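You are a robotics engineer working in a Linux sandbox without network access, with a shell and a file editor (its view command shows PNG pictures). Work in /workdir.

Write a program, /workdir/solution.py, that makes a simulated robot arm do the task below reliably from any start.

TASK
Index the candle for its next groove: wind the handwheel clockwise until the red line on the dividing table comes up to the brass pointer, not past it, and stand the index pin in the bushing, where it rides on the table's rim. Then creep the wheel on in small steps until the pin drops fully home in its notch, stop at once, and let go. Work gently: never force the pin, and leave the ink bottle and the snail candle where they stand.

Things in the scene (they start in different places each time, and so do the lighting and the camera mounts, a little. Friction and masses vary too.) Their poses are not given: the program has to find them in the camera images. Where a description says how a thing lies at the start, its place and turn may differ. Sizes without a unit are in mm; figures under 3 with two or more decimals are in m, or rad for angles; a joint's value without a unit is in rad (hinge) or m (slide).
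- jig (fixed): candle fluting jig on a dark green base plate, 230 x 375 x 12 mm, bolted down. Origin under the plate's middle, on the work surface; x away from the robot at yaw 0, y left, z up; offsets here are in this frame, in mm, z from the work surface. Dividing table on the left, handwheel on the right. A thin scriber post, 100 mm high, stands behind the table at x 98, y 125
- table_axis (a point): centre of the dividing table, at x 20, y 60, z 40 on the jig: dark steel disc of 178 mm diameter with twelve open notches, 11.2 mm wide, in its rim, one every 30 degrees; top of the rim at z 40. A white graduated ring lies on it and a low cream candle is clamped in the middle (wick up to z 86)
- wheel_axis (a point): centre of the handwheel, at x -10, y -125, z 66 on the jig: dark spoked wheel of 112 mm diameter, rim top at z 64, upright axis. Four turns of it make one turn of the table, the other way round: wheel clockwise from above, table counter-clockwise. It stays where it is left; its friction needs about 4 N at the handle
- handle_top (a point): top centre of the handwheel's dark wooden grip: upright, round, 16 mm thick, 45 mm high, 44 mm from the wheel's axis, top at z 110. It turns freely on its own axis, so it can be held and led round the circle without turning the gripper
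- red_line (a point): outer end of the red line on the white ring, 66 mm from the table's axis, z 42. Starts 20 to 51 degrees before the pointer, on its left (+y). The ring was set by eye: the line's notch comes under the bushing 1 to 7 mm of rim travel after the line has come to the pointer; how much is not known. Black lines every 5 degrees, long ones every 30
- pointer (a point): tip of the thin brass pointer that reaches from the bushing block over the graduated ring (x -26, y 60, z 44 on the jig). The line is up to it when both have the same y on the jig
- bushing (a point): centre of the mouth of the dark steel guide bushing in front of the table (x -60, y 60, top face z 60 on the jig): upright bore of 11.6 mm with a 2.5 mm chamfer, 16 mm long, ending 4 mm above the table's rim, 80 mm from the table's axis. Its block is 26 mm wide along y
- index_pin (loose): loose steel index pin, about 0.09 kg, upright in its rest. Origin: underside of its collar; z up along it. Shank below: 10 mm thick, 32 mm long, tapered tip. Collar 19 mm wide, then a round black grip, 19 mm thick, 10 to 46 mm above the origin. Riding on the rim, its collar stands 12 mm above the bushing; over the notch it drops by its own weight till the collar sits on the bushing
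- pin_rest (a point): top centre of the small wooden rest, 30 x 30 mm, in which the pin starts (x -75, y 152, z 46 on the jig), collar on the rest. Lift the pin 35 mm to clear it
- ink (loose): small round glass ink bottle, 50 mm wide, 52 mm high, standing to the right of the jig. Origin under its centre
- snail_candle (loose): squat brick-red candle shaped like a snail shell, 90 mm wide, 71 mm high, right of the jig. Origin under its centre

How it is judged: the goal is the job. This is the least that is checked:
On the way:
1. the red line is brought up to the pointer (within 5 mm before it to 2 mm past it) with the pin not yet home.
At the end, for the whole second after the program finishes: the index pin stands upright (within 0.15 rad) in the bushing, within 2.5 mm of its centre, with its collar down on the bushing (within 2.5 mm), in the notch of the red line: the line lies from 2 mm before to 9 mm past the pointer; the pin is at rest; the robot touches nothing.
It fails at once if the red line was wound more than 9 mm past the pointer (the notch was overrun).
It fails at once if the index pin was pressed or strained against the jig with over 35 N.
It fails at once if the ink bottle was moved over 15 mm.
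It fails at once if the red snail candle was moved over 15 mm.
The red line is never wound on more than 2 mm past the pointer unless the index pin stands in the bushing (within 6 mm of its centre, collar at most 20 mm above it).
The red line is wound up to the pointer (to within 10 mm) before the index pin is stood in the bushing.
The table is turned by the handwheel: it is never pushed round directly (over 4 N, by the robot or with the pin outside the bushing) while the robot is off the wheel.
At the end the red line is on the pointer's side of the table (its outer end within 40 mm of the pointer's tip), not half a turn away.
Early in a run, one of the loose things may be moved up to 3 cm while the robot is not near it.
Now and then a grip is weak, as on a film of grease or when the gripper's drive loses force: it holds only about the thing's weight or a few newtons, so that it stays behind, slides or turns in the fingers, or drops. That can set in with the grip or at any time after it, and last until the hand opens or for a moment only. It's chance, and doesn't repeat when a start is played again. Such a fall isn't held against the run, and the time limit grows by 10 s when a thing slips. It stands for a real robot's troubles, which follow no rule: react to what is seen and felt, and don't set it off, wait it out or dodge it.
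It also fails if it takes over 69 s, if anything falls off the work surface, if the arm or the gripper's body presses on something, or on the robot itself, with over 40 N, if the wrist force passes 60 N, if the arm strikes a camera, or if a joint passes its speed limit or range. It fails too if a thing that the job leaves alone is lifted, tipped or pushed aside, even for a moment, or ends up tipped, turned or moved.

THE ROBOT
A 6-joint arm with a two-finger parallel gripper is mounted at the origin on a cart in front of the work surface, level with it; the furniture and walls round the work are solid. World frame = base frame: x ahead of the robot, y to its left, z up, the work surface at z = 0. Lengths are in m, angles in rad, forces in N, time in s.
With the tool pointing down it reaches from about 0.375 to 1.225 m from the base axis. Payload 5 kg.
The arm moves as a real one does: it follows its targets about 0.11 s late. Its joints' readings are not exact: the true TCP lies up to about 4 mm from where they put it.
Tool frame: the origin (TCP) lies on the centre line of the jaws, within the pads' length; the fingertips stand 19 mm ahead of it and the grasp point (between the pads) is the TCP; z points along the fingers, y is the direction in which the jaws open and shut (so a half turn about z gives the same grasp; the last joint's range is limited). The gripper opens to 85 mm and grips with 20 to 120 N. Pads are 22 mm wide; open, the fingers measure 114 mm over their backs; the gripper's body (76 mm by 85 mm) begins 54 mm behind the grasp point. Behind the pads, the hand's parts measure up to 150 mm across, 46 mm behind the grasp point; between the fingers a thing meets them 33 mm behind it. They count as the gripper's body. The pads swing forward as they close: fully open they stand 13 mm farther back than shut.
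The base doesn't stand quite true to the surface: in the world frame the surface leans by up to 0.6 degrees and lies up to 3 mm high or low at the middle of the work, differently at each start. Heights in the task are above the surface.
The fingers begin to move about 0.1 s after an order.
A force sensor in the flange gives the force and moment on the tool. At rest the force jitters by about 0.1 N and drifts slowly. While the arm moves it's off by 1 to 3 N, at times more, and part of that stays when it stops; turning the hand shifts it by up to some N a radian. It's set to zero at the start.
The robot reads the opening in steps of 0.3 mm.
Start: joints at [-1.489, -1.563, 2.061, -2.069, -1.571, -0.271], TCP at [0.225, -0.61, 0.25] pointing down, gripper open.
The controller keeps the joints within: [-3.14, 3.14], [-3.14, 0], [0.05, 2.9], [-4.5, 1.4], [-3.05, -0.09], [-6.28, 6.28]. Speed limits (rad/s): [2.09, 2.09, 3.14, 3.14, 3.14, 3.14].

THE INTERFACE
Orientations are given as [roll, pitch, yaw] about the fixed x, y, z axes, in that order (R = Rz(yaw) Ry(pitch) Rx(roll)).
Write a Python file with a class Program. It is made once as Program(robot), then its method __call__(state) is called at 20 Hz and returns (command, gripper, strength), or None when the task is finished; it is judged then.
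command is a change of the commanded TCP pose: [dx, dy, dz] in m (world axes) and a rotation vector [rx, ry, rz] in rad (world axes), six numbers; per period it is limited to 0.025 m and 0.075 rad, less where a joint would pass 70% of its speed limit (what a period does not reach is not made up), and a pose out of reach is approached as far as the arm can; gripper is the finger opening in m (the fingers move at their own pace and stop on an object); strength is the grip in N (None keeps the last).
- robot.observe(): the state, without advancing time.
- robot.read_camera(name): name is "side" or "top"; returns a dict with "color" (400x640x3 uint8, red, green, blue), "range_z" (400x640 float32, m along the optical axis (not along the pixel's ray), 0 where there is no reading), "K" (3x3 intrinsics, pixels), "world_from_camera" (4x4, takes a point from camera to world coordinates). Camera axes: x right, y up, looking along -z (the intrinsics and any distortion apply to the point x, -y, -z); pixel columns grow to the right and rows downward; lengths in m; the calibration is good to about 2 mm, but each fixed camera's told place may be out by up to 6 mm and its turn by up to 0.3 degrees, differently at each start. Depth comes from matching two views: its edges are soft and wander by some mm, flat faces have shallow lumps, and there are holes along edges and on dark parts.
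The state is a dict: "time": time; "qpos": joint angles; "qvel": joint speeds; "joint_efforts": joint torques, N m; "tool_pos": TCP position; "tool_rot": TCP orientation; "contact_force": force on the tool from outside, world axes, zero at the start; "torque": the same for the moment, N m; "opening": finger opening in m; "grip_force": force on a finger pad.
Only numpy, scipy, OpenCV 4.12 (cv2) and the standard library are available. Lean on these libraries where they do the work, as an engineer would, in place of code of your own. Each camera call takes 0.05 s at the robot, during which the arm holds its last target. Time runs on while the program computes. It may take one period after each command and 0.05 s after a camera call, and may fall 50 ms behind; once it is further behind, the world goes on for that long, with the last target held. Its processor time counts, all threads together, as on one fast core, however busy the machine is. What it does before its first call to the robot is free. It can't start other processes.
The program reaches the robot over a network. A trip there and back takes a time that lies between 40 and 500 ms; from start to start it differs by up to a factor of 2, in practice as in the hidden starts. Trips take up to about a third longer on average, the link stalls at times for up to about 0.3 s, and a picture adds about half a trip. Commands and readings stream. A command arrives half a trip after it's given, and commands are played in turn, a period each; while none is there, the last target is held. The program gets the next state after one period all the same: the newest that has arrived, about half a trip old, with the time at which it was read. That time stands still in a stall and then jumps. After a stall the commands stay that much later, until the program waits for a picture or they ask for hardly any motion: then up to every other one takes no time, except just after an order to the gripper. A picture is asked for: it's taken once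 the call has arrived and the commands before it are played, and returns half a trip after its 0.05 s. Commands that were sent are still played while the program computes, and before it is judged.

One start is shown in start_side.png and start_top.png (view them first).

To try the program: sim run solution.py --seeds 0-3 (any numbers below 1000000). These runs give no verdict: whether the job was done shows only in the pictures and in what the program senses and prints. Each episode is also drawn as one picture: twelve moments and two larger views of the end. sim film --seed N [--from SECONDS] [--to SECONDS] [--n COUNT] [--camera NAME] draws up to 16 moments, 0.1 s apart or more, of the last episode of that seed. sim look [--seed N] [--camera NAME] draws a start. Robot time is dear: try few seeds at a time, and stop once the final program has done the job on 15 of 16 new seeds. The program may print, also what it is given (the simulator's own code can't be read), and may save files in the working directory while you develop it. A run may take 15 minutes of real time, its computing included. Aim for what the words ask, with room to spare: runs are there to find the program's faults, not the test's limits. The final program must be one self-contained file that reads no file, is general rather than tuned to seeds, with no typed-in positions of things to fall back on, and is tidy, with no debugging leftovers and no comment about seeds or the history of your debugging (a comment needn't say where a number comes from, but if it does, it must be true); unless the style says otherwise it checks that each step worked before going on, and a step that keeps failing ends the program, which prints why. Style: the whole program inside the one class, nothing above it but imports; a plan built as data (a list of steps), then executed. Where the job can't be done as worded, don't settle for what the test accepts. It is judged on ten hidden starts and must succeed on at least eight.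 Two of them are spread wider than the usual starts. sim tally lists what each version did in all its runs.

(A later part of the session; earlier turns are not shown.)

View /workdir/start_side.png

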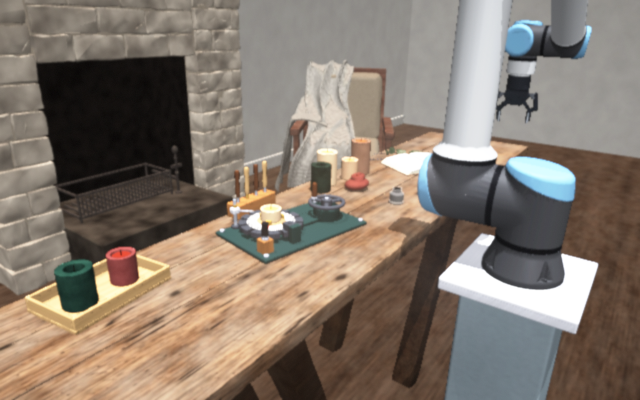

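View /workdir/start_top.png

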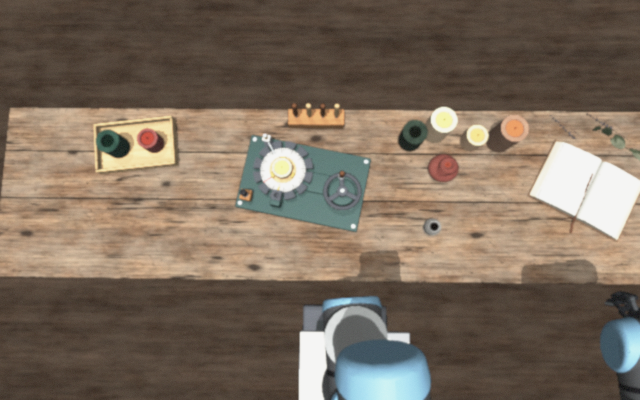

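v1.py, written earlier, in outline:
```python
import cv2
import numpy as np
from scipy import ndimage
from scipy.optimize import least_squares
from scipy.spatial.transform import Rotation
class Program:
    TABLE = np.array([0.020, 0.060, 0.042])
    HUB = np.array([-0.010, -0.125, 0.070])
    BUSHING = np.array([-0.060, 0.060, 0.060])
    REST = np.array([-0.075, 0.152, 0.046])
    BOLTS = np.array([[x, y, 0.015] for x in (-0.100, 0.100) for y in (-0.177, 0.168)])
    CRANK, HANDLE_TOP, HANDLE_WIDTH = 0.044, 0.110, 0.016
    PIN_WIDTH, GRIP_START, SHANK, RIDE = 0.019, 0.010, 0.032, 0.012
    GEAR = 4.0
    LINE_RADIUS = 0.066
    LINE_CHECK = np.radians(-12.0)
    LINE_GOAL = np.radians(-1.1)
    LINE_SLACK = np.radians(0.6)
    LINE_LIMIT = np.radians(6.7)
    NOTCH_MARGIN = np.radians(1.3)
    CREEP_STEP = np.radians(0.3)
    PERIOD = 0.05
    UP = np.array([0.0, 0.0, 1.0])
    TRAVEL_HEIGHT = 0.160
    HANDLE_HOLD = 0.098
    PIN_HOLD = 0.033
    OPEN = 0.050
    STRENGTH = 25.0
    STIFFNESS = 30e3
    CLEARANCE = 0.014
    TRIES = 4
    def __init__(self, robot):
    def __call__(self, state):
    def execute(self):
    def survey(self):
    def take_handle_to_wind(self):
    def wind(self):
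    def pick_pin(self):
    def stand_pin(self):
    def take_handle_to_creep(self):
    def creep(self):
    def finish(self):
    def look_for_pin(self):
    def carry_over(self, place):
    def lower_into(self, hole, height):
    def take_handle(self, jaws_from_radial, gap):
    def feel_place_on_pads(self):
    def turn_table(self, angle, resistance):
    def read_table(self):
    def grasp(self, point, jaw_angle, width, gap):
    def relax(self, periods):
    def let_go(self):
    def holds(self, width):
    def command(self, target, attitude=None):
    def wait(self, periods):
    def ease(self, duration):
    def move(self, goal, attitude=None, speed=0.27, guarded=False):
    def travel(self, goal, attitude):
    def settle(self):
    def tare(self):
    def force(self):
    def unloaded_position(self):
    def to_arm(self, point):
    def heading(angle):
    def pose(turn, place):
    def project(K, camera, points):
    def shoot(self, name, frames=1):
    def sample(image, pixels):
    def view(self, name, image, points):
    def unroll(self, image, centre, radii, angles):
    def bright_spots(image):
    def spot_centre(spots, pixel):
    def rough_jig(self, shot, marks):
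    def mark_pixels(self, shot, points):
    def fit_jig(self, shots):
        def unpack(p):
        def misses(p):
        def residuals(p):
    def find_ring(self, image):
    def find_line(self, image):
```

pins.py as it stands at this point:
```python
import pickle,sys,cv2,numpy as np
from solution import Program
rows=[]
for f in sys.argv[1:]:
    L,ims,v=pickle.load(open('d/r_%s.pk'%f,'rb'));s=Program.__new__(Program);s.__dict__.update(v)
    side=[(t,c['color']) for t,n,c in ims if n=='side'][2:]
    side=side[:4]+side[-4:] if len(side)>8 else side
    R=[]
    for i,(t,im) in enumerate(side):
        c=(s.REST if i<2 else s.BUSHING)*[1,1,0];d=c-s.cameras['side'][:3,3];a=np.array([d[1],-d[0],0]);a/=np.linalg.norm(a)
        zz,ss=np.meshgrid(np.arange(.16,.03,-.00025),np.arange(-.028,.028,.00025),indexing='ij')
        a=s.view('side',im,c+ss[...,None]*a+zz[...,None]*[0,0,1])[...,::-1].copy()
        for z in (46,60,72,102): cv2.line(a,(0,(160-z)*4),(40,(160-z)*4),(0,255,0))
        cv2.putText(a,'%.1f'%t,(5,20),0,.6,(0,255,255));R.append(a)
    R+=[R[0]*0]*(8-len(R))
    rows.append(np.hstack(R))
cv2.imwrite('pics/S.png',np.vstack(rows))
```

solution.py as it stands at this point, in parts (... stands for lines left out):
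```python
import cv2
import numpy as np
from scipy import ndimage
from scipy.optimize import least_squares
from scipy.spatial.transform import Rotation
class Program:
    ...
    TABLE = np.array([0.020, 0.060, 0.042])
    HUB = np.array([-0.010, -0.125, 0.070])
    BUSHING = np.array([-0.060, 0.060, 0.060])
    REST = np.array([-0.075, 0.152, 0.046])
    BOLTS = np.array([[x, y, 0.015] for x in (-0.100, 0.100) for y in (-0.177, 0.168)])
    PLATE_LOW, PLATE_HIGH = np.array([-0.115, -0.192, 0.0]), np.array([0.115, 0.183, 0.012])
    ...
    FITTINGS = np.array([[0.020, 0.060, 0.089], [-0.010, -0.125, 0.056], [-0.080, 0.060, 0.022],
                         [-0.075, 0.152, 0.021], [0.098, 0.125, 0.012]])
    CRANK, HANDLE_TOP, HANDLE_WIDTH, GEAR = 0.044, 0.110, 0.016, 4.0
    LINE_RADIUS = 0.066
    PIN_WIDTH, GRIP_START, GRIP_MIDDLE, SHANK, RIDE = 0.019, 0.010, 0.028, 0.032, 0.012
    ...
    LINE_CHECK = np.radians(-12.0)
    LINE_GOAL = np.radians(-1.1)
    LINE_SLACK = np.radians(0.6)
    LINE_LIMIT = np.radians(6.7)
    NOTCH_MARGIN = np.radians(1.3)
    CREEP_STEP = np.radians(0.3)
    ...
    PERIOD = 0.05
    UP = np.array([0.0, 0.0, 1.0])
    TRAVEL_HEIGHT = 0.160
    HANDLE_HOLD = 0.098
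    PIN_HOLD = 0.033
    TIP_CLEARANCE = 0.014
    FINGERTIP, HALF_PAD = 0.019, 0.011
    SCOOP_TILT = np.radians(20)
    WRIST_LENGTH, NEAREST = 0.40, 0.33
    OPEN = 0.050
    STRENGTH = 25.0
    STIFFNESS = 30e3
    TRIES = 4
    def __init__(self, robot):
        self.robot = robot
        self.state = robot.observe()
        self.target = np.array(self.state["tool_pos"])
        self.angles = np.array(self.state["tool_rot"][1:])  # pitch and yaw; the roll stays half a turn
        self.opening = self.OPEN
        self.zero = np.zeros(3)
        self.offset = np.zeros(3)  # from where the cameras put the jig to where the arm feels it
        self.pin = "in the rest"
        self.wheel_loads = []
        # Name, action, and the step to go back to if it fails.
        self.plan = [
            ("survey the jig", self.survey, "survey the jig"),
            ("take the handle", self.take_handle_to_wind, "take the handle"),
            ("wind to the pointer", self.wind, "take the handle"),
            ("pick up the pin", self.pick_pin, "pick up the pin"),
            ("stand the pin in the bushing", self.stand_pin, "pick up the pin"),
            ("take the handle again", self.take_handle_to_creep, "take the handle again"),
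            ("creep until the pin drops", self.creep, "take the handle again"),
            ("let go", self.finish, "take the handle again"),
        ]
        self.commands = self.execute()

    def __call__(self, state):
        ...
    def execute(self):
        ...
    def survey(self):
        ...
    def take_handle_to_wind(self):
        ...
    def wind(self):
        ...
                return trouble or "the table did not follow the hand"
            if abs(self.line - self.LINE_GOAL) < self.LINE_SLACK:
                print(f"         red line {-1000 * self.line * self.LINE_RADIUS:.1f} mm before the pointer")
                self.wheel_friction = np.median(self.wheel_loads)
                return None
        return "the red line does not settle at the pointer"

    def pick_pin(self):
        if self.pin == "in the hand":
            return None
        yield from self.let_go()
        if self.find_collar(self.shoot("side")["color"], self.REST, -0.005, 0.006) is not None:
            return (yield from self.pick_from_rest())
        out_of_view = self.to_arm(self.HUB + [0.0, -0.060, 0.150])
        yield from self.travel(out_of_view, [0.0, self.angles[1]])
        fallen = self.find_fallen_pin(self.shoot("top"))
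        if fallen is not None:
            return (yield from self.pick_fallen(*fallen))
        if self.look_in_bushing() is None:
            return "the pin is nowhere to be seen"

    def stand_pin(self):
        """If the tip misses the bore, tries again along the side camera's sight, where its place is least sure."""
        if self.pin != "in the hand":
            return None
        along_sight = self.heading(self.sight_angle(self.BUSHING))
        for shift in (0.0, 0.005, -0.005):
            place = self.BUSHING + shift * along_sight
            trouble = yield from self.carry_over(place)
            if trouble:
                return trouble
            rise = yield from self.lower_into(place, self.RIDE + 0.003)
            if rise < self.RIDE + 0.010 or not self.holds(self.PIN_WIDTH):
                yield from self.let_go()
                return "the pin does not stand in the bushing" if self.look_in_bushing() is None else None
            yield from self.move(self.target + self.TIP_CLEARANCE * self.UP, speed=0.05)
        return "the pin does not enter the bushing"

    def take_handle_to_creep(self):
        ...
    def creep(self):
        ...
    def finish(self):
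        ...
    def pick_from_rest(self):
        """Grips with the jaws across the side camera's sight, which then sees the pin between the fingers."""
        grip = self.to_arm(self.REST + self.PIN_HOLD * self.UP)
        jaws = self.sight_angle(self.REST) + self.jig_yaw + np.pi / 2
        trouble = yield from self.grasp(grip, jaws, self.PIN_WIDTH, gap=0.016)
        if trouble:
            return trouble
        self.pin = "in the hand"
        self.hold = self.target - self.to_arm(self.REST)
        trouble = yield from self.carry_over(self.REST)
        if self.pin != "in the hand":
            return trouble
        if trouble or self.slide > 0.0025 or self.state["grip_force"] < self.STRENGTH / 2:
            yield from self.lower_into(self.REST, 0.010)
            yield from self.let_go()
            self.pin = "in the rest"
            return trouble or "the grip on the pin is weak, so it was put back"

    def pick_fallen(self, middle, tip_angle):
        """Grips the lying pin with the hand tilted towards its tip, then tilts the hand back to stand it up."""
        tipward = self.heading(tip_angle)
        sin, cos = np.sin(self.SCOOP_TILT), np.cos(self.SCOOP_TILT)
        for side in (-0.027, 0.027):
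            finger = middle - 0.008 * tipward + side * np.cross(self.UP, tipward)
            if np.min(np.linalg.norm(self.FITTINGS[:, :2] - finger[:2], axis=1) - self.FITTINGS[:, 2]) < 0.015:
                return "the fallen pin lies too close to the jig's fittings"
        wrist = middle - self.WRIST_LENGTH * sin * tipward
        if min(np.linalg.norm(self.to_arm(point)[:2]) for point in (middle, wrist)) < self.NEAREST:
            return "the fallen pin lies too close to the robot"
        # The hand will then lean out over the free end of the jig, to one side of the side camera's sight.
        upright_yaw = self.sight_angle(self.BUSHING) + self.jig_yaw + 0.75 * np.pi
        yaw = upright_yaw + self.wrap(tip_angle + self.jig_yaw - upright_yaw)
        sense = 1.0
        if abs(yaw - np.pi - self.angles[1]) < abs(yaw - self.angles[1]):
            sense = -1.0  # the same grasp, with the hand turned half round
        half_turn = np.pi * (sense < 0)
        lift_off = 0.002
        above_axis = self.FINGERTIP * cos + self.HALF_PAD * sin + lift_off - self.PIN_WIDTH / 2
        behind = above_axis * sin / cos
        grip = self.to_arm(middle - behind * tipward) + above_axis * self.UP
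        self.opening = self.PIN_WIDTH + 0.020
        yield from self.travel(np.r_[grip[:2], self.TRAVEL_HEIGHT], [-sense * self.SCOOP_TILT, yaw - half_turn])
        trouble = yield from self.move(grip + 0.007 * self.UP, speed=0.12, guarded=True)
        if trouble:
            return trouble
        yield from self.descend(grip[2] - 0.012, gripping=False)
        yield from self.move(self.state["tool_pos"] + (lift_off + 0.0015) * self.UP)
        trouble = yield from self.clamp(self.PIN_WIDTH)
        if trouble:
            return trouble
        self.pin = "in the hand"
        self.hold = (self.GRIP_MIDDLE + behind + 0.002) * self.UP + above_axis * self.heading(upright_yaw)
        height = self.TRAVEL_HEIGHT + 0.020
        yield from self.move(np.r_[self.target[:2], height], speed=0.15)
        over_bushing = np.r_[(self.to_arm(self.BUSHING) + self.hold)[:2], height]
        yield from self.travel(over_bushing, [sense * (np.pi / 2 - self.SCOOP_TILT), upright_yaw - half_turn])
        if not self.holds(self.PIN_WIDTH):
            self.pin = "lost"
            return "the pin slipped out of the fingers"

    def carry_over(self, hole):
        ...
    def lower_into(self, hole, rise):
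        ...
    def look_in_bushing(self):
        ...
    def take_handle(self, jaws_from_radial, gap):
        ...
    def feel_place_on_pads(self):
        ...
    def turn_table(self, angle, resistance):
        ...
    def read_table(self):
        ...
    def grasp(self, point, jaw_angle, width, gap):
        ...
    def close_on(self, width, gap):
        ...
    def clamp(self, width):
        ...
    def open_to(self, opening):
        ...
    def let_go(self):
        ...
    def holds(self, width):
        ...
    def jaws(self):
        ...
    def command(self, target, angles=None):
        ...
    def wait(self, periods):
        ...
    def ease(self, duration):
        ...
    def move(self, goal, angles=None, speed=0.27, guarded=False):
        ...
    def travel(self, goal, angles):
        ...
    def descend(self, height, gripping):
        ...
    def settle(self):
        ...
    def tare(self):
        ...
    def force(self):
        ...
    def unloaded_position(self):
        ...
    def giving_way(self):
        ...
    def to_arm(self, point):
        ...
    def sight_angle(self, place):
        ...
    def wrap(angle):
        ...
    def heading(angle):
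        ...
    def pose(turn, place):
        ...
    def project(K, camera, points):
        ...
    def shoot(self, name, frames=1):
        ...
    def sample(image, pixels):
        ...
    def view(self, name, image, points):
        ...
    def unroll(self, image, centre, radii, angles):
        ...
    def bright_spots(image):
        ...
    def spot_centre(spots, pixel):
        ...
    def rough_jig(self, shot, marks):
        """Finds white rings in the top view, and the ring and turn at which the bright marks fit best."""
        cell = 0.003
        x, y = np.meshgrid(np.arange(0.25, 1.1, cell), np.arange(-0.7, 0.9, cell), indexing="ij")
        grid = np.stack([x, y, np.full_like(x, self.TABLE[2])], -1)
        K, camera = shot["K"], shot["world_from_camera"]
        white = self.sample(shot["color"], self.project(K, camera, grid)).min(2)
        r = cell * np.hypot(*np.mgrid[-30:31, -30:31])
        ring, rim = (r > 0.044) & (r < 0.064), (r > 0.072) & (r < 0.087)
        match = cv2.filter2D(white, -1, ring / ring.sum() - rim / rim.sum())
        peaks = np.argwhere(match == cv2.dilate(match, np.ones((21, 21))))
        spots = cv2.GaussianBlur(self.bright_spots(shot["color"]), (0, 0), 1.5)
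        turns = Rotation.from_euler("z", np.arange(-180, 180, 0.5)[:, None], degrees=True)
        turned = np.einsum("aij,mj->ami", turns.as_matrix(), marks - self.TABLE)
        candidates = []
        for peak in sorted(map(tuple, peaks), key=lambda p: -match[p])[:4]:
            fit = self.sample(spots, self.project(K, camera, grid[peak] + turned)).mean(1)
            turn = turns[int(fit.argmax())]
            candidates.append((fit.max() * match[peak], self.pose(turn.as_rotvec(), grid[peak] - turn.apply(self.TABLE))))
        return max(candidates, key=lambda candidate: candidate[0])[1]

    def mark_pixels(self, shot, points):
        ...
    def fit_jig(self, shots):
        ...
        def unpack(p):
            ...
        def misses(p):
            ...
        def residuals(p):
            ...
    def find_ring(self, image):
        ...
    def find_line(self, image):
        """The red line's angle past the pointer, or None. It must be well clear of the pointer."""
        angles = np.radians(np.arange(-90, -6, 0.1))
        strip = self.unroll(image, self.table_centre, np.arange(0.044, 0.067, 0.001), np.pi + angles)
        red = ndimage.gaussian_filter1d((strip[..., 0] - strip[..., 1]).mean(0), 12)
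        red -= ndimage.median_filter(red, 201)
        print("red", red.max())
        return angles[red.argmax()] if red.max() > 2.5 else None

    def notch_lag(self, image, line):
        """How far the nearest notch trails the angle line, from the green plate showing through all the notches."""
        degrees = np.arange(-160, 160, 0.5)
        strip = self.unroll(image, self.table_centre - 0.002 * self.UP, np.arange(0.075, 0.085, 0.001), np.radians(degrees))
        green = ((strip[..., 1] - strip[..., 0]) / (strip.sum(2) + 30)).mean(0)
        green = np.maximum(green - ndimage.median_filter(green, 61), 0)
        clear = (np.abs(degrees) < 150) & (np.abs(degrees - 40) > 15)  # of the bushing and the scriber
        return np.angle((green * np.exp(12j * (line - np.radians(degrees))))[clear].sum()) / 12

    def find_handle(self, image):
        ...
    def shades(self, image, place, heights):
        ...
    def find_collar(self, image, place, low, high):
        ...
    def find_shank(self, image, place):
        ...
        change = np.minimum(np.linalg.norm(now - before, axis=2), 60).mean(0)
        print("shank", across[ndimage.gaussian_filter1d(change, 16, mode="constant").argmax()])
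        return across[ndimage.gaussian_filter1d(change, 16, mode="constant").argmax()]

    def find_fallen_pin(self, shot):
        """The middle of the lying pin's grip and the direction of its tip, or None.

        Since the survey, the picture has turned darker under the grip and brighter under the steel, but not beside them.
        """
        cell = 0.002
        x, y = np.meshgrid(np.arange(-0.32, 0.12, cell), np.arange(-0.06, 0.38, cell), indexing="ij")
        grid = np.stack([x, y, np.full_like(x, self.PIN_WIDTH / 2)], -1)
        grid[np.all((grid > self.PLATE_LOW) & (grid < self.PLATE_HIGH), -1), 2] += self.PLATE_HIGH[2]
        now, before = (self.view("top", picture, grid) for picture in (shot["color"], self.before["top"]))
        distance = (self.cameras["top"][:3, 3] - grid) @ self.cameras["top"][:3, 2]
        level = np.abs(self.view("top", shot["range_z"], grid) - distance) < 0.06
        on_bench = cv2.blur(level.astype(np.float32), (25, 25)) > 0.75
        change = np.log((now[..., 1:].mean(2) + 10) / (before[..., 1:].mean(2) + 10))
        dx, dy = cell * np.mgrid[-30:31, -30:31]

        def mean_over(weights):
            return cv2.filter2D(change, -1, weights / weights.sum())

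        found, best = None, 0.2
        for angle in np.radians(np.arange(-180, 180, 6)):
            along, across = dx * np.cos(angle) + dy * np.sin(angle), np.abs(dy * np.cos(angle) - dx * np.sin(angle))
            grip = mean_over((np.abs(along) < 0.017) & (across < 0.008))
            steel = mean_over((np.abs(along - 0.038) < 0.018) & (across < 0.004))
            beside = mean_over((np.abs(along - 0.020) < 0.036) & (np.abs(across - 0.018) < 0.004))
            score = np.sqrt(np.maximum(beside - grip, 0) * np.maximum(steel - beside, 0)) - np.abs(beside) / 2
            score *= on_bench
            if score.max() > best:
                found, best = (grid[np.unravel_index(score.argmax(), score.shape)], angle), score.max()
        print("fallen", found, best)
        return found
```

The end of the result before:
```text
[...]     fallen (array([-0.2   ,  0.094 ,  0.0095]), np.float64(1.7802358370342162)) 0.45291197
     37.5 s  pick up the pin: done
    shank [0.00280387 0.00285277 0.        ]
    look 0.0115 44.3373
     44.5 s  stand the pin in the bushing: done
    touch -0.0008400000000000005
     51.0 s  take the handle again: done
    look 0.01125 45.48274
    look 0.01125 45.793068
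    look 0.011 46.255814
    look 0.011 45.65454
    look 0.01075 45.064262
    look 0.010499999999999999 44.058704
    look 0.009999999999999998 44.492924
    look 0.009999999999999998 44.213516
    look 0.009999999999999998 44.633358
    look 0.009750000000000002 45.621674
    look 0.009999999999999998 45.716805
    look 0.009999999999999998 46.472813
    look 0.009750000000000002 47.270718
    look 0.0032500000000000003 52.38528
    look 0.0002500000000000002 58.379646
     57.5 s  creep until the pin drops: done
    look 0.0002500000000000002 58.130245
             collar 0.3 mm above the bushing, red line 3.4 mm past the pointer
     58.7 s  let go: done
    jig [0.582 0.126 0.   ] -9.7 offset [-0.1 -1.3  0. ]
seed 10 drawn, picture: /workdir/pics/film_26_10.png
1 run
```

```bash
cd /workdir; python3 - <<'E'
import re
s=open('solution.py').read()
def rep(a,b):
    global s
    assert s.count(a)==1,a
    s=s.replace(a,b)
rep("- distance) < 0.06","- distance) < 0.09")
rep("(25, 25)) > 0.75","(45, 45)) > 0.85")
rep('''        green = np.maximum(green - ndimage.median_filter(green, 61), 0)
''','''        green -= ndimage.median_filter(green, 61)
        green = np.clip(green, 0, np.percentile(green, 93))
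''')
rep('''        Since the survey, the picture has turned darker under the grip and brighter under the steel, but not beside them.''',
'''        Since the survey the picture has turned darker at the grip and brighter at the steel, but not beside them.''')
rep('''        sense = 1.0
        if abs(yaw - np.pi - self.angles[1]) < abs(yaw - self.angles[1]):
            sense = -1.0  # the same grasp, with the hand turned half round
        half_turn = np.pi * (sense < 0)
''','''        # Turned half round and pitched the other way, the hand makes the same grasp; take the nearer.
        sense, half_turn = (-1.0, np.pi) if yaw - self.angles[1] > np.pi / 2 else (1.0, 0.0)
''')
rep("        self.pin = \"in the rest\"\n        self.wheel_loads","        self.pin = \"in the rest\"\n        self.slide = 0.0\n        self.wheel_loads")
rep('''        self.hold = self.target - self.to_arm(self.REST)
''','''        self.hold = self.target - self.to_arm(self.REST)  # from the pin's origin to the TCP
''')
rep('''            candidates.append((fit.max() * match[peak], self.pose(turn.as_rotvec(), grid[peak] - turn.apply(self.TABLE))))
''','''            jig = self.pose(turn.as_rotvec(), grid[peak] - turn.apply(self.TABLE))
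            candidates.append((fit.max() * match[peak], jig))
''')
rep('''        strip = self.unroll(image, self.table_centre - 0.002 * self.UP, np.arange(0.075, 0.085, 0.001), np.radians(degrees))
''','''        rim = self.table_centre - 0.002 * self.UP
        strip = self.unroll(image, rim, np.arange(0.075, 0.085, 0.001), np.radians(degrees))
''')
rep('''"""If the tip misses the bore, tries again along the side camera's sight, where its place is least sure."""''','''"""If the tip misses the bore, tries again along the side camera's sight, which it cannot measure."""''')
open('dbg.py','w').write(s)
s=re.sub(r'''(?m)^ *print\(["'](look|touch|table|red|brown|fallen|shank)["'].*\n''','',s)
open('solution.py','w').write(s)
E
grep -n "print(" solution.py; awk 'length>120' solution.py
python3 - <<'E'
import pickle,numpy as np,glob
from solution import Program
np.set_printoptions(precision=2,suppress=True)
for f in sorted(glob.glob('/workdir/d/r_*.pk')):
    L,ims,v=pickle.load(open(f,'rb'));s=Program.__new__(Program);s.__dict__.update(v)
    S=[c['color'].astype(np.float32) for t,n,c in ims if n=='side'];T=[dict(c,color=c['color'].astype(np.float32)) for t,n,c in ims if n=='top']
    s.before={'side':S[0],'top':T[0]['color']};h=np.arange(0,.055,.001)
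    ch=[np.abs(s.shades(i,s.BUSHING,h)-s.shades(S[0],s.BUSHING,h)).mean() for i in (S[2],S[-4],S[-1])]
    print(f[-9:],np.array(ch),np.degrees([s.notch_lag(t['color'],s.find_line(t['color'])) for t in T[:4]]),np.degrees(s.notch_lags),[s.find_fallen_pin(t) is not None for t in T[5:7]])
E
sim run solution.py --seeds 100-107 | grep -v drawn
```

```text
87:            print(f"{self.state['time']:5.1f} s  {name}: {trouble or 'done'}")
93:                print(f"Giving up, cannot {name}: {trouble}")
143:                print(f"         red line {-1000 * self.line * self.LINE_RADIUS:.1f} mm before the pointer")
219:        print(f"         collar {1000 * rise:.1f} mm above the bushing, "
123df4.pk [ 3.75 84.56 91.92] [4.49 4.54 3.99 4.08] [4.52 4.51] [False, False]
16e0a7.pk [ 4.08 41.69 45.43] [3.83 3.76 3.84 3.75] [3.84 4.23] [False, False]
54f357.pk [16.74 11.66  7.35] [4.3  4.31 3.95 4.08] [4.3  4.26] [False, False]
675e5e.pk [7.06 7.   7.4 ] [3.46 3.41 3.46 3.54] [3.45 3.5 ] [False, True]
6c6788.pk [  4.76  96.78 114.48] [3.75 3.58 3.21 3.22] [3.58 3.55] [True, True]
9bd8f4.pk [  4.19  85.79 104.44] [3.52 3.51 3.55 3.35] [3.5  3.84] [False, True]
a157df.pk [ 6.75 24.96 37.26] [2.39 2.37 2.36 2.38] [2.39 2.72] [False, False]
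a2d7e1.pk [ 2.63 56.01 58.32] [3.96 3.87 3.67 3.83] [3.86 4.17] [False, False]
a7a0ca.pk [  3.58 109.92 119.13] [3.29 3.29 2.4  2.34] [3.26 2.87] [False, False]
b8d329.pk [6.1  6.7  6.73] [3.09 3.04 2.75 2.89] [3.08 3.22] [False]
c8c5f2.pk [ 6.17 47.22 58.08] [3.46 3.41 3.16 3.68] [3.45 3.37] [False, True]
cb02f1.pk [7.93 7.75 7.7 ] [3.46 3.41 3.16 3.68] [3.5  3.81] [False]
cb03e2.pk [ 4.14 26.47 31.86] [3.73 3.62 3.57 3.55] [3.65 3.54 3.23] [False, False]
cc3d4c.pk [10.49 15.2  23.01] [2.71 2.71 2.87 2.74] [2.7  2.84] [False, True]
d212ce.pk [  9.97 115.8  124.19] [4.27 4.35 3.83 3.79] [4.3  4.32] [False, False]
e0b0cd.pk [ 6.17  6.05 21.48] [3.46 3.41 3.16 3.68] [3.45 3.37] [False, True]
f334a7.pk [ 6.39 57.58 58.36] [2.13 2.16 1.47 1.65] [2.2  2.16] [False, False]
f6f5c9.pk [5.79 6.19 4.24] [3.09 3.04 2.75 2.89] [3.06 2.71] [False, True]
seed 100: ran (54.14 s)
  peaks (forces smoothed over 0.04 s; joint_speed as a share of its limit): {'wrist_N': 8.93, 'joint_speed': 0.54}
  printed:
      0.0 s  survey the jig: done
     11.2 s  take the handle: done
             red line 1.0 mm before the pointer
     16.7 s  wind to the pointer: done
     24.7 s  pick up the pin: the pin slipped out of the fingers
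     31.1 s  pick up the pin: done
     39.0 s  stand the pin in the bushing: done
     45.1 s  take the handle again: done
     51.2 s  creep until the pin drops: done
             collar 1.3 mm above the bushing, red line 3.4 mm past the pointer
     52.4 s  let go: done
seed 101: ran (45.32 s, 0.05 s of it while the program computed)
  peaks (forces smoothed over 0.04 s; joint_speed as a share of its limit): {'wrist_N': 12.85, 'joint_speed': 0.51}
  printed:
      0.0 s  survey the jig: done
     10.7 s  take the handle: done
             red line 1.2 mm before the pointer
     14.8 s  wind to the pointer: done
     23.5 s  pick up the pin: done
     31.4 s  stand the pin in the bushing: done
     37.1 s  take the handle again: done
     42.2 s  creep until the pin drops: done
             collar 0.7 mm above the bushing, red line 2.2 mm past the pointer
     43.5 s  let go: done
seed 102: ran (45.22 s)
  peaks (forces smoothed over 0.04 s; joint_speed as a share of its limit): {'wrist_N': 18.4, 'joint_speed': 0.54}
  printed:
      0.0 s  survey the jig: done
     11.3 s  take the handle: done
             red line 1.1 mm before the pointer
     16.7 s  wind to the pointer: done
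     24.7 s  pick up the pin: done
     32.3 s  stand the pin in the bushing: done
     37.8 s  take the handle again: done
     42.4 s  creep until the pin drops: done
             collar -0.7 mm above the bushing, red line 1.7 mm past the pointer
     43.5 s  let go: done
seed 103: ran (44.53 s, 0.07 s of it while the program computed)
  peaks (forces smoothed over 0.04 s; joint_speed as a share of its limit): {'wrist_N': 9.26, 'joint_speed': 0.52}
  printed:
      0.0 s  survey the jig: done
     11.7 s  take the handle: done
             red line 1.2 mm before the pointer
     15.5 s  wind to the pointer: done
     24.4 s  pick up the pin: done
     32.0 s  stand the pin in the bushing: done
     38.2 s  take the handle again: done
     41.7 s  creep until the pin drops: done
             collar 0.7 mm above the bushing, red line 0.9 mm past the pointer
     42.9 s  let go: done
seed 104: ran (45.29 s)
  peaks (forces smoothed over 0.04 s; joint_speed as a share of its limit): {'wrist_N': 10.58, 'joint_speed': 0.56}
  printed:
      0.0 s  survey the jig: done
     11.7 s  take the handle: done
             red line 1.1 mm before the pointer
     15.8 s  wind to the pointer: done
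     25.3 s  pick up the pin: done
     32.8 s  stand the pin in the bushing: done
     38.2 s  take the handle again: done
     42.4 s  creep until the pin drops: done
             collar -0.3 mm above the bushing, red line 2.1 mm past the pointer
     43.6 s  let go: done
seed 105: ran (44.34 s)
  peaks (forces smoothed over 0.04 s; joint_speed as a share of its limit): {'wrist_N': 12.52, 'joint_speed': 0.52}
  printed:
      0.0 s  survey the jig: done
      9.8 s  take the handle: done
             red line 1.1 mm before the pointer
     14.2 s  wind to the pointer: done
     22.9 s  pick up the pin: done
     30.5 s  stand the pin in the bushing: done
     36.2 s  take the handle again: done
     41.5 s  creep until the pin drops: done
             collar -0.5 mm above the bushing, red line 2.9 mm past the pointer
     42.7 s  let go: done
seed 106: ran (46.52 s)
  peaks (forces smoothed over 0.04 s; joint_speed as a share of its limit): {'wrist_N': 11.74, 'joint_speed': 0.53}
  printed:
      0.0 s  survey the jig: done
     11.1 s  take the handle: done
             red line 1.3 mm before the pointer
     15.9 s  wind to the pointer: done
     24.1 s  pick up the pin: done
     31.8 s  stand the pin in the bushing: done
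     37.6 s  take the handle again: done
     43.6 s  creep until the pin drops: done
             collar -0.5 mm above the bushing, red line 3.0 mm past the pointer
     44.8 s  let go: done
seed 107: ran (44.62 s)
  peaks (forces smoothed over 0.04 s; joint_speed as a share of its limit): {'wrist_N': 11.66, 'joint_speed': 0.51}
  printed:
      0.0 s  survey the jig: done
      9.8 s  take the handle: done
             red line 1.2 mm before the pointer
     13.7 s  wind to the pointer: done
     22.9 s  pick up the pin: done
     30.4 s  stand the pin in the bushing: done
     37.0 s  take the handle again: done
     41.7 s  creep until the pin drops: done
             collar -0.5 mm above the bushing, red line 1.9 mm past the pointer
     42.9 s  let go: done
8 run
```

```bash
cd /workdir; python3 - <<'E'
import pickle,numpy as np,glob,io,contextlib
from dbg import Program
from v1 import Program as O
np.set_printoptions(precision=2,suppress=True,linewidth=200)
for f in sorted(glob.glob('/workdir/d/r_*.pk')):
    L,ims,v=pickle.load(open(f,'rb'));s=Program.__new__(Program);s.__dict__.update(v);o=O.__new__(O);o.__dict__.update(v)
    T=[dict(c,color=c['color'].astype(np.float32)) for t,n,c in ims if n=='top']
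    s.before={'top':T[0]['color']}
    I=[(T[i]['color']+T[i+1]['color'])/2 for i in (0,2,4)]
    with contextlib.redirect_stdout(io.StringIO()):
        a=[s.find_line(i)-o.find_line(i) for i in I[:2]]
    l=[o.find_line(I[0]),o.find_line(I[1]),np.radians(-1.1)]
    print(f[-9:],'line new-old',np.degrees(a),'old lag',np.degrees([o.notch_lag(i,x) for i,x in zip(I,l)]),'new lag',np.degrees([s.notch_lag(i,x) for i,x in zip(I,l)]))
    if '6c6788' in f or '9bd8f4' in f:
        for t in T[5:7]: s.find_fallen_pin(t)
E
```

```text
123df4.pk line new-old [ 0.  -0.4] old lag [4.52 4.51 4.48] new lag [4.52 4.49 4.51]
16e0a7.pk line new-old [ 0.  -0.5] old lag [3.84 4.23 4.08] new lag [3.84 4.25 4.11]
54f357.pk line new-old [ 0.  -0.1] old lag [4.3  4.37 4.26] new lag [4.3  4.36 4.27]
675e5e.pk line new-old [ 0.  -0.4] old lag [3.5  3.97 3.48] new lag [3.44 3.89 3.37]
6c6788.pk line new-old [ 0.  -0.4] old lag [3.58 3.55 3.29] new lag [3.61 3.56 3.33]
fallen (array([0.1 , 0.02, 0.02]), np.float64(0.3141592653589793)) 0.22115487
fallen (array([-0.05,  0.07,  0.02]), np.float64(2.0943951023931953)) 0.36686155
9bd8f4.pk line new-old [ 0.  -0.4] old lag [3.5  3.84 3.62] new lag [3.51 3.84 3.67]
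fallen None 0.2
fallen (array([-0.05,  0.06,  0.02]), np.float64(1.7802358370342162)) 0.2438235
a157df.pk line new-old [ 0.  -0.4] old lag [2.39 2.72 2.34] new lag [2.37 2.66 2.39]
a2d7e1.pk line new-old [ 0.  -0.4] old lag [3.86 4.17 4.04] new lag [3.87 4.15 4.03]
a7a0ca.pk line new-old [ 0.  -0.5] old lag [3.26 2.87 2.95] new lag [3.3  2.88 2.97]
b8d329.pk line new-old [ 0.  -0.5] old lag [3.08 3.22 3.07] new lag [3.06 3.22 3.08]
c8c5f2.pk line new-old [ 0.  -0.4] old lag [3.5  3.81 3.43] new lag [3.44 3.76 3.38]
cb02f1.pk line new-old [ 0.  -0.4] old lag [3.5  3.81 3.56] new lag [3.44 3.76 3.48]
cb03e2.pk line new-old [0. 0.] old lag [ 3.65  3.54 14.63] new lag [ 3.67  3.56 14.65]
cc3d4c.pk line new-old [ 0.  -0.2] old lag [2.68 3.06 2.69] new lag [2.71 3.05 2.67]
d212ce.pk line new-old [ 0.  -0.5] old lag [4.3  4.32 4.26] new lag [4.31 4.31 4.27]
e0b0cd.pk line new-old [ 0.  -0.4] old lag [3.5  3.81 3.43] new lag [3.44 3.76 3.38]
f334a7.pk line new-old [ 0.  -0.3] old lag [2.2  2.16 2.2 ] new lag [2.15 2.11 2.2 ]
f6f5c9.pk line new-old [ 0.  -0.5] old lag [3.08 3.22 2.76] new lag [3.06 3.22 2.79]
```

```bash
cd /workdir; python3 - <<'E'
s=open('solution.py').read()
def rep(a,b):
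    global s
    assert s.count(a)==1,a
    s=s.replace(a,b)
rep('''        red -= ndimage.median_filter(red, 201)
        return angles[red.argmax()] if red.max() > 2.5 else None
''','''        standing_out = red - ndimage.median_filter(red, 201)
        near_peak = np.abs(angles - angles[standing_out.argmax()]) < np.radians(2)
        return angles[near_peak][red[near_peak].argmax()] if standing_out.max() > 2.5 else None
''')
rep('''        if fallen is not None:
            return (yield from self.pick_fallen(*fallen))
        if self.look_in_bushing() is None:
            return "the pin is nowhere to be seen"
''','''        if fallen is None or np.linalg.norm((fallen[0] - self.BUSHING)[:2]) < 0.025:
            return "the pin is lost" if self.look_in_bushing() is None else None
        return (yield from self.pick_fallen(*fallen))
''')
rep("found, best = None, 0.2","found, best = None, 0.27")
rep('''    def pick_pin(self):
''','''    def pick_pin(self):
        """Takes the pin from its rest. After a slip it may instead lie about, or have dropped into the bushing."""
''')
open('solution.py','w').write(s)
E
python3 - <<'E'
import pickle,numpy as np,glob
from solution import Program
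from v1 import Program as O
D=[]
for f in sorted(glob.glob('/workdir/d/r_*.pk')):
    L,ims,v=pickle.load(open(f,'rb'));s=Program.__new__(Program);s.__dict__.update(v);o=O.__new__(O);o.__dict__.update(v)
    T=[c['color'].astype(np.float32) for t,n,c in ims if n=='top']
    D+=[s.find_line(i)-o.find_line(i) for i in T[:4]]
print(np.abs(D).max())
E
sim run solution.py --seeds 200-207 | grep -v 'drawn\|: done\|printed'
```

```text
0.0
seed 200: ran (46.56 s)
  peaks (forces smoothed over 0.04 s; joint_speed as a share of its limit): {'wrist_N': 12.65, 'joint_speed': 0.59}
             red line 1.1 mm before the pointer
             collar -0.3 mm above the bushing, red line 2.8 mm past the pointer
seed 201: ran (47.47 s)
  peaks (forces smoothed over 0.04 s; joint_speed as a share of its limit): {'wrist_N': 19.02, 'joint_speed': 0.51}
             red line 1.4 mm before the pointer
             collar -0.5 mm above the bushing, red line 1.9 mm past the pointer
seed 202: ran (43.58 s, 0.05 s of it while the program computed)
  peaks (forces smoothed over 0.04 s; joint_speed as a share of its limit): {'wrist_N': 9.92, 'joint_speed': 0.54}
             red line 1.0 mm before the pointer
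             collar 0.0 mm above the bushing, red line 3.2 mm past the pointer
seed 203: ran (43.95 s)
  peaks (forces smoothed over 0.04 s; joint_speed as a share of its limit): {'wrist_N': 8.84, 'joint_speed': 0.56}
             red line 1.2 mm before the pointer
             collar -0.5 mm above the bushing, red line 1.6 mm past the pointer
seed 204: ran (47.59 s)
  peaks (forces smoothed over 0.04 s; joint_speed as a share of its limit): {'wrist_N': 18.29, 'joint_speed': 0.51}
             red line 1.2 mm before the pointer
             collar -0.5 mm above the bushing, red line 3.5 mm past the pointer
seed 205: ran (43.86 s)
  peaks (forces smoothed over 0.04 s; joint_speed as a share of its limit): {'wrist_N': 15.34, 'joint_speed': 0.53}
             red line 1.1 mm before the pointer
             collar -0.3 mm above the bushing, red line 2.8 mm past the pointer
seed 206: ran (47.61 s)
  peaks (forces smoothed over 0.04 s; joint_speed as a share of its limit): {'wrist_N': 10.32, 'joint_speed': 0.52}
             red line 1.4 mm before the pointer
             collar 0.0 mm above the bushing, red line 3.5 mm past the pointer
seed 207: ran (44.51 s)
  peaks (forces smoothed over 0.04 s; joint_speed as a share of its limit): {'wrist_N': 10.92, 'joint_speed': 0.6}
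             red line 1.2 mm before the pointer
             collar -0.3 mm above the bushing, red line 3.7 mm past the pointer
8 run
```

```bash
cd /workdir; sim run solution.py --seeds 208-215 | grep -v 'drawn\|: done\|printed'; sim tally; python3 - <<'E'
import cv2,glob,numpy as np,os
R=[]
for s in range(200,216):
    f=max(glob.glob('pics/film_*_%d.png'%s),key=os.path.getmtime);im=cv2.imread(f)
    a=im[675:,:600][120:300,130:480];b=im[675:,600:][170:350,130:480]
    t=np.vstack([a,b]);t=cv2.resize(t,None,fx=1.4,fy=1.4,interpolation=cv2.INTER_CUBIC);t=cv2.convertScaleAbs(t,alpha=1.5);cv2.putText(t,str(s),(5,20),0,.7,(0,255,255),2);R.append(t)
cv2.imwrite('pics/S.png',np.vstack([np.hstack(R[i:i+4]) for i in range(0,16,4)]))
E
```

View /workdir/pics/S.png

```text
seed 208: ran (47.28 s, 0.06 s of it while the program computed)
  peaks (forces smoothed over 0.04 s; joint_speed as a share of its limit): {'wrist_N': 16.04, 'joint_speed': 0.53}
             red line 1.2 mm before the pointer
             collar -0.5 mm above the bushing, red line 2.0 mm past the pointer
seed 209: ran (45.38 s, 0.07 s of it while the program computed)
  peaks (forces smoothed over 0.04 s; joint_speed as a share of its limit): {'wrist_N': 20.6, 'joint_speed': 0.57}
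             red line 1.2 mm before the pointer
             collar 0.5 mm above the bushing, red line 1.8 mm past the pointer
seed 210: ran (47.77 s, 0.06 s of it while the program computed)
  peaks (forces smoothed over 0.04 s; joint_speed as a share of its limit): {'wrist_N': 8.82, 'joint_speed': 0.5}
             red line 1.3 mm before the pointer
             collar -0.7 mm above the bushing, red line 2.9 mm past the pointer
seed 211: ran (65.04 s, 0.06 s of it while the program computed)
  peaks (forces smoothed over 0.04 s; joint_speed as a share of its limit): {'wrist_N': 11.14, 'joint_speed': 0.52}
             red line 1.3 mm before the pointer
     31.2 s  pick up the pin: the grip on the pin is weak, so it was put back
             collar 0.0 mm above the bushing, red line 4.3 mm past the pointer
seed 212: ran (49.83 s)
  peaks (forces smoothed over 0.04 s; joint_speed as a share of its limit): {'wrist_N': 19.6, 'joint_speed': 0.5}
             red line 1.4 mm before the pointer
             collar 0.0 mm above the bushing, red line 4.1 mm past the pointer
seed 213: ran (45.96 s)
  peaks (forces smoothed over 0.04 s; joint_speed as a share of its limit): {'wrist_N': 7.25, 'joint_speed': 0.51}
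             red line 1.2 mm before the pointer
             collar 0.5 mm above the bushing, red line 2.8 mm past the pointer
seed 214: ran (50.26 s)
  peaks (forces smoothed over 0.04 s; joint_speed as a share of its limit): {'wrist_N': 11.75, 'joint_speed': 0.47}
             red line 1.1 mm before the pointer
     22.3 s  pick up the pin: the pin slipped out of the fingers
             collar 0.7 mm above the bushing, red line 2.7 mm past the pointer
seed 215: ran (45.79 s)
  peaks (forces smoothed over 0.04 s; joint_speed as a share of its limit): {'wrist_N': 13.69, 'joint_speed': 0.51}
             red line 1.4 mm before the pointer
             collar -0.7 mm above the bushing, red line 0.7 mm past the pointer
8 run
versions 1-1: 6 runs
version 2, exp.py: 1 runs, on seeds 0; peak wrist force 17 N, highest fall 0 mm, largest shift of a thing to be left alone 0 mm
version 3, dev.py: 2 runs, on seeds 0-1; peak wrist force 17 N, highest fall 2 mm, largest shift of a thing to be left alone 0 mm
version 4, dev.py: 6 runs, on seeds 2-7; peak wrist force 18 N, highest fall 4 mm, largest shift of a thing to be left alone 0 mm
version 5, dev.py: 1 runs, on seeds 8; peak wrist force 16 N, highest fall 1 mm, largest shift of a thing to be left alone 0 mm
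version 6, dev.py: 1 runs, on seeds 9; peak wrist force 14 N, highest fall 4 mm, largest shift of a thing to be left alone 0 mm
version 7, dev.py: 2 runs, on seeds 10-11; peak wrist force 14 N, highest fall 45 mm, largest shift of a thing to be left alone 0 mm
version 8, dev.py: 2 runs, on seeds 10-11; peak wrist force 18 N, highest fall 48 mm, largest shift of a thing to be left alone 0 mm
version 9, dev.py: 2 runs, on seeds 10-11; peak wrist force 28 N, highest fall 48 mm, largest shift of a thing to be left alone 0 mm
version 10, dev.py: 2 runs, on seeds 12-13; peak wrist force 18 N, highest fall 606 mm, largest shift of a thing to be left alone 0 mm
version 11, dev.py: 1 runs, on seeds 10; peak wrist force 18 N, highest fall 40 mm, largest shift of a thing to be left alone 0 mm
version 12, solution.py: 8 runs, on seeds 100-107; peak wrist force 18 N, highest fall 4 mm, largest shift of a thing to be left alone 0 mm
version 13, solution.py as it stands: 16 runs, on seeds 200-215; peak wrist force 21 N, highest fall 4 mm, largest shift of a thing to be left alone 0 mm
```

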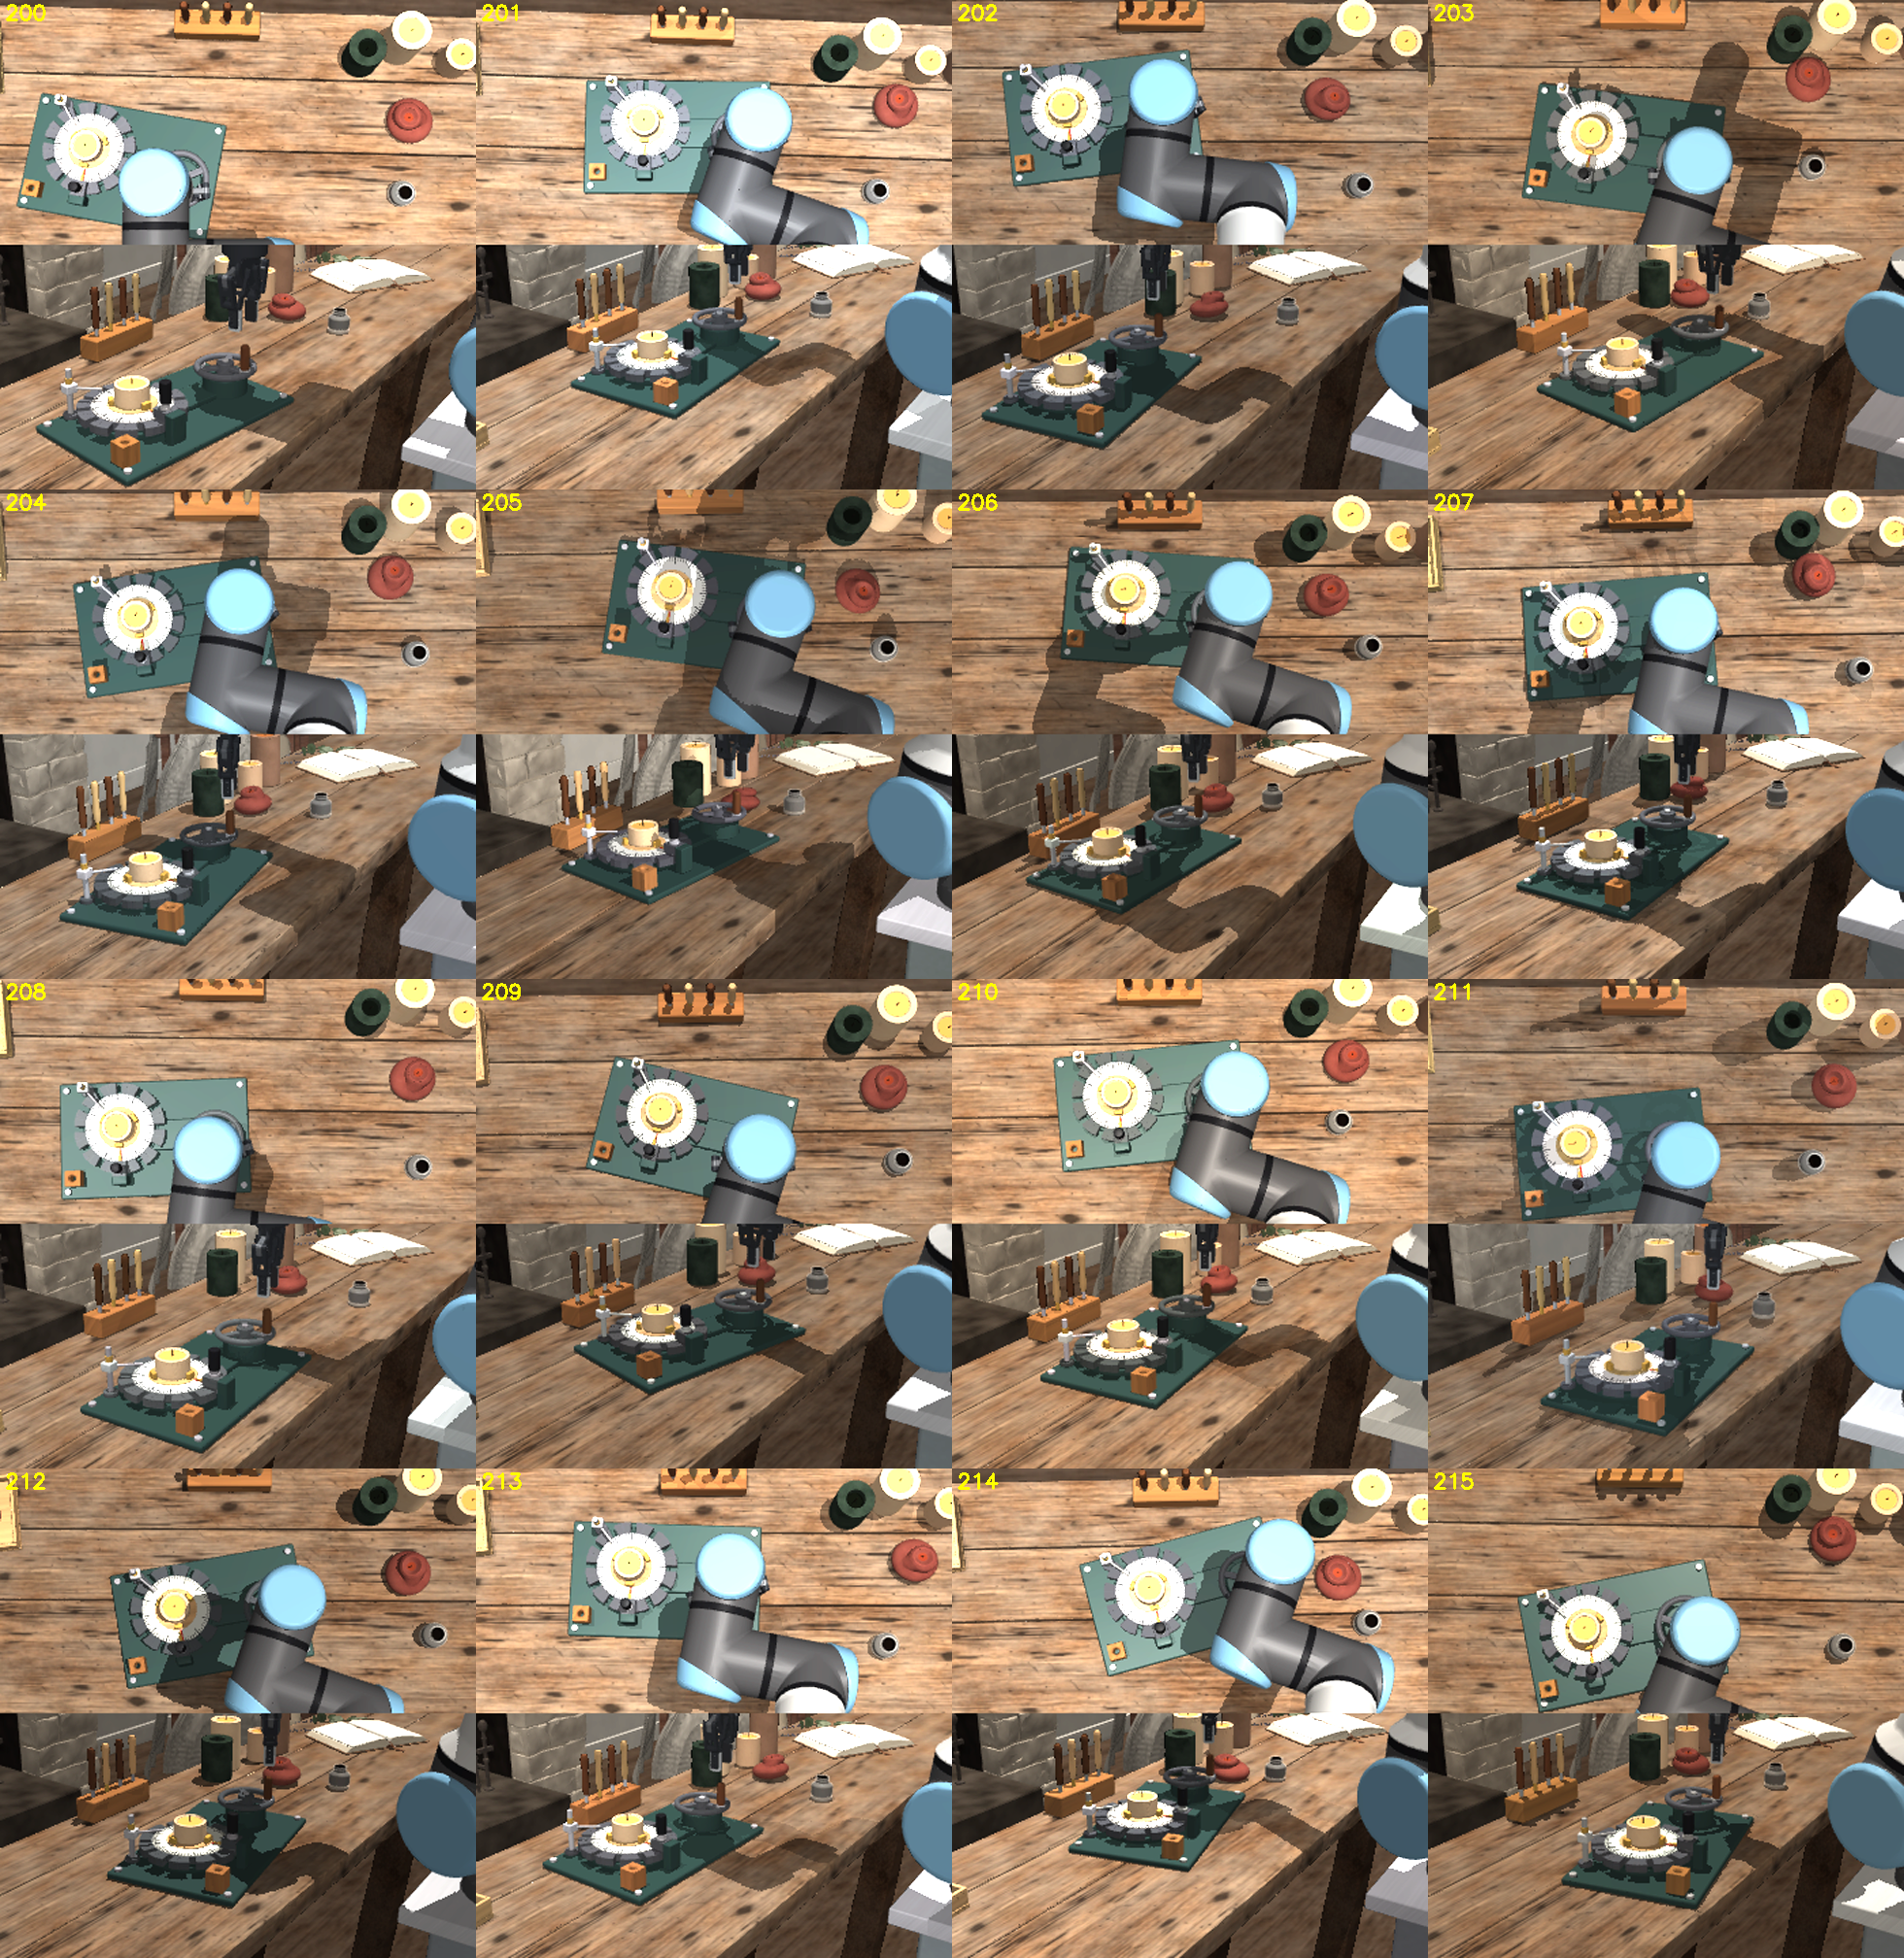

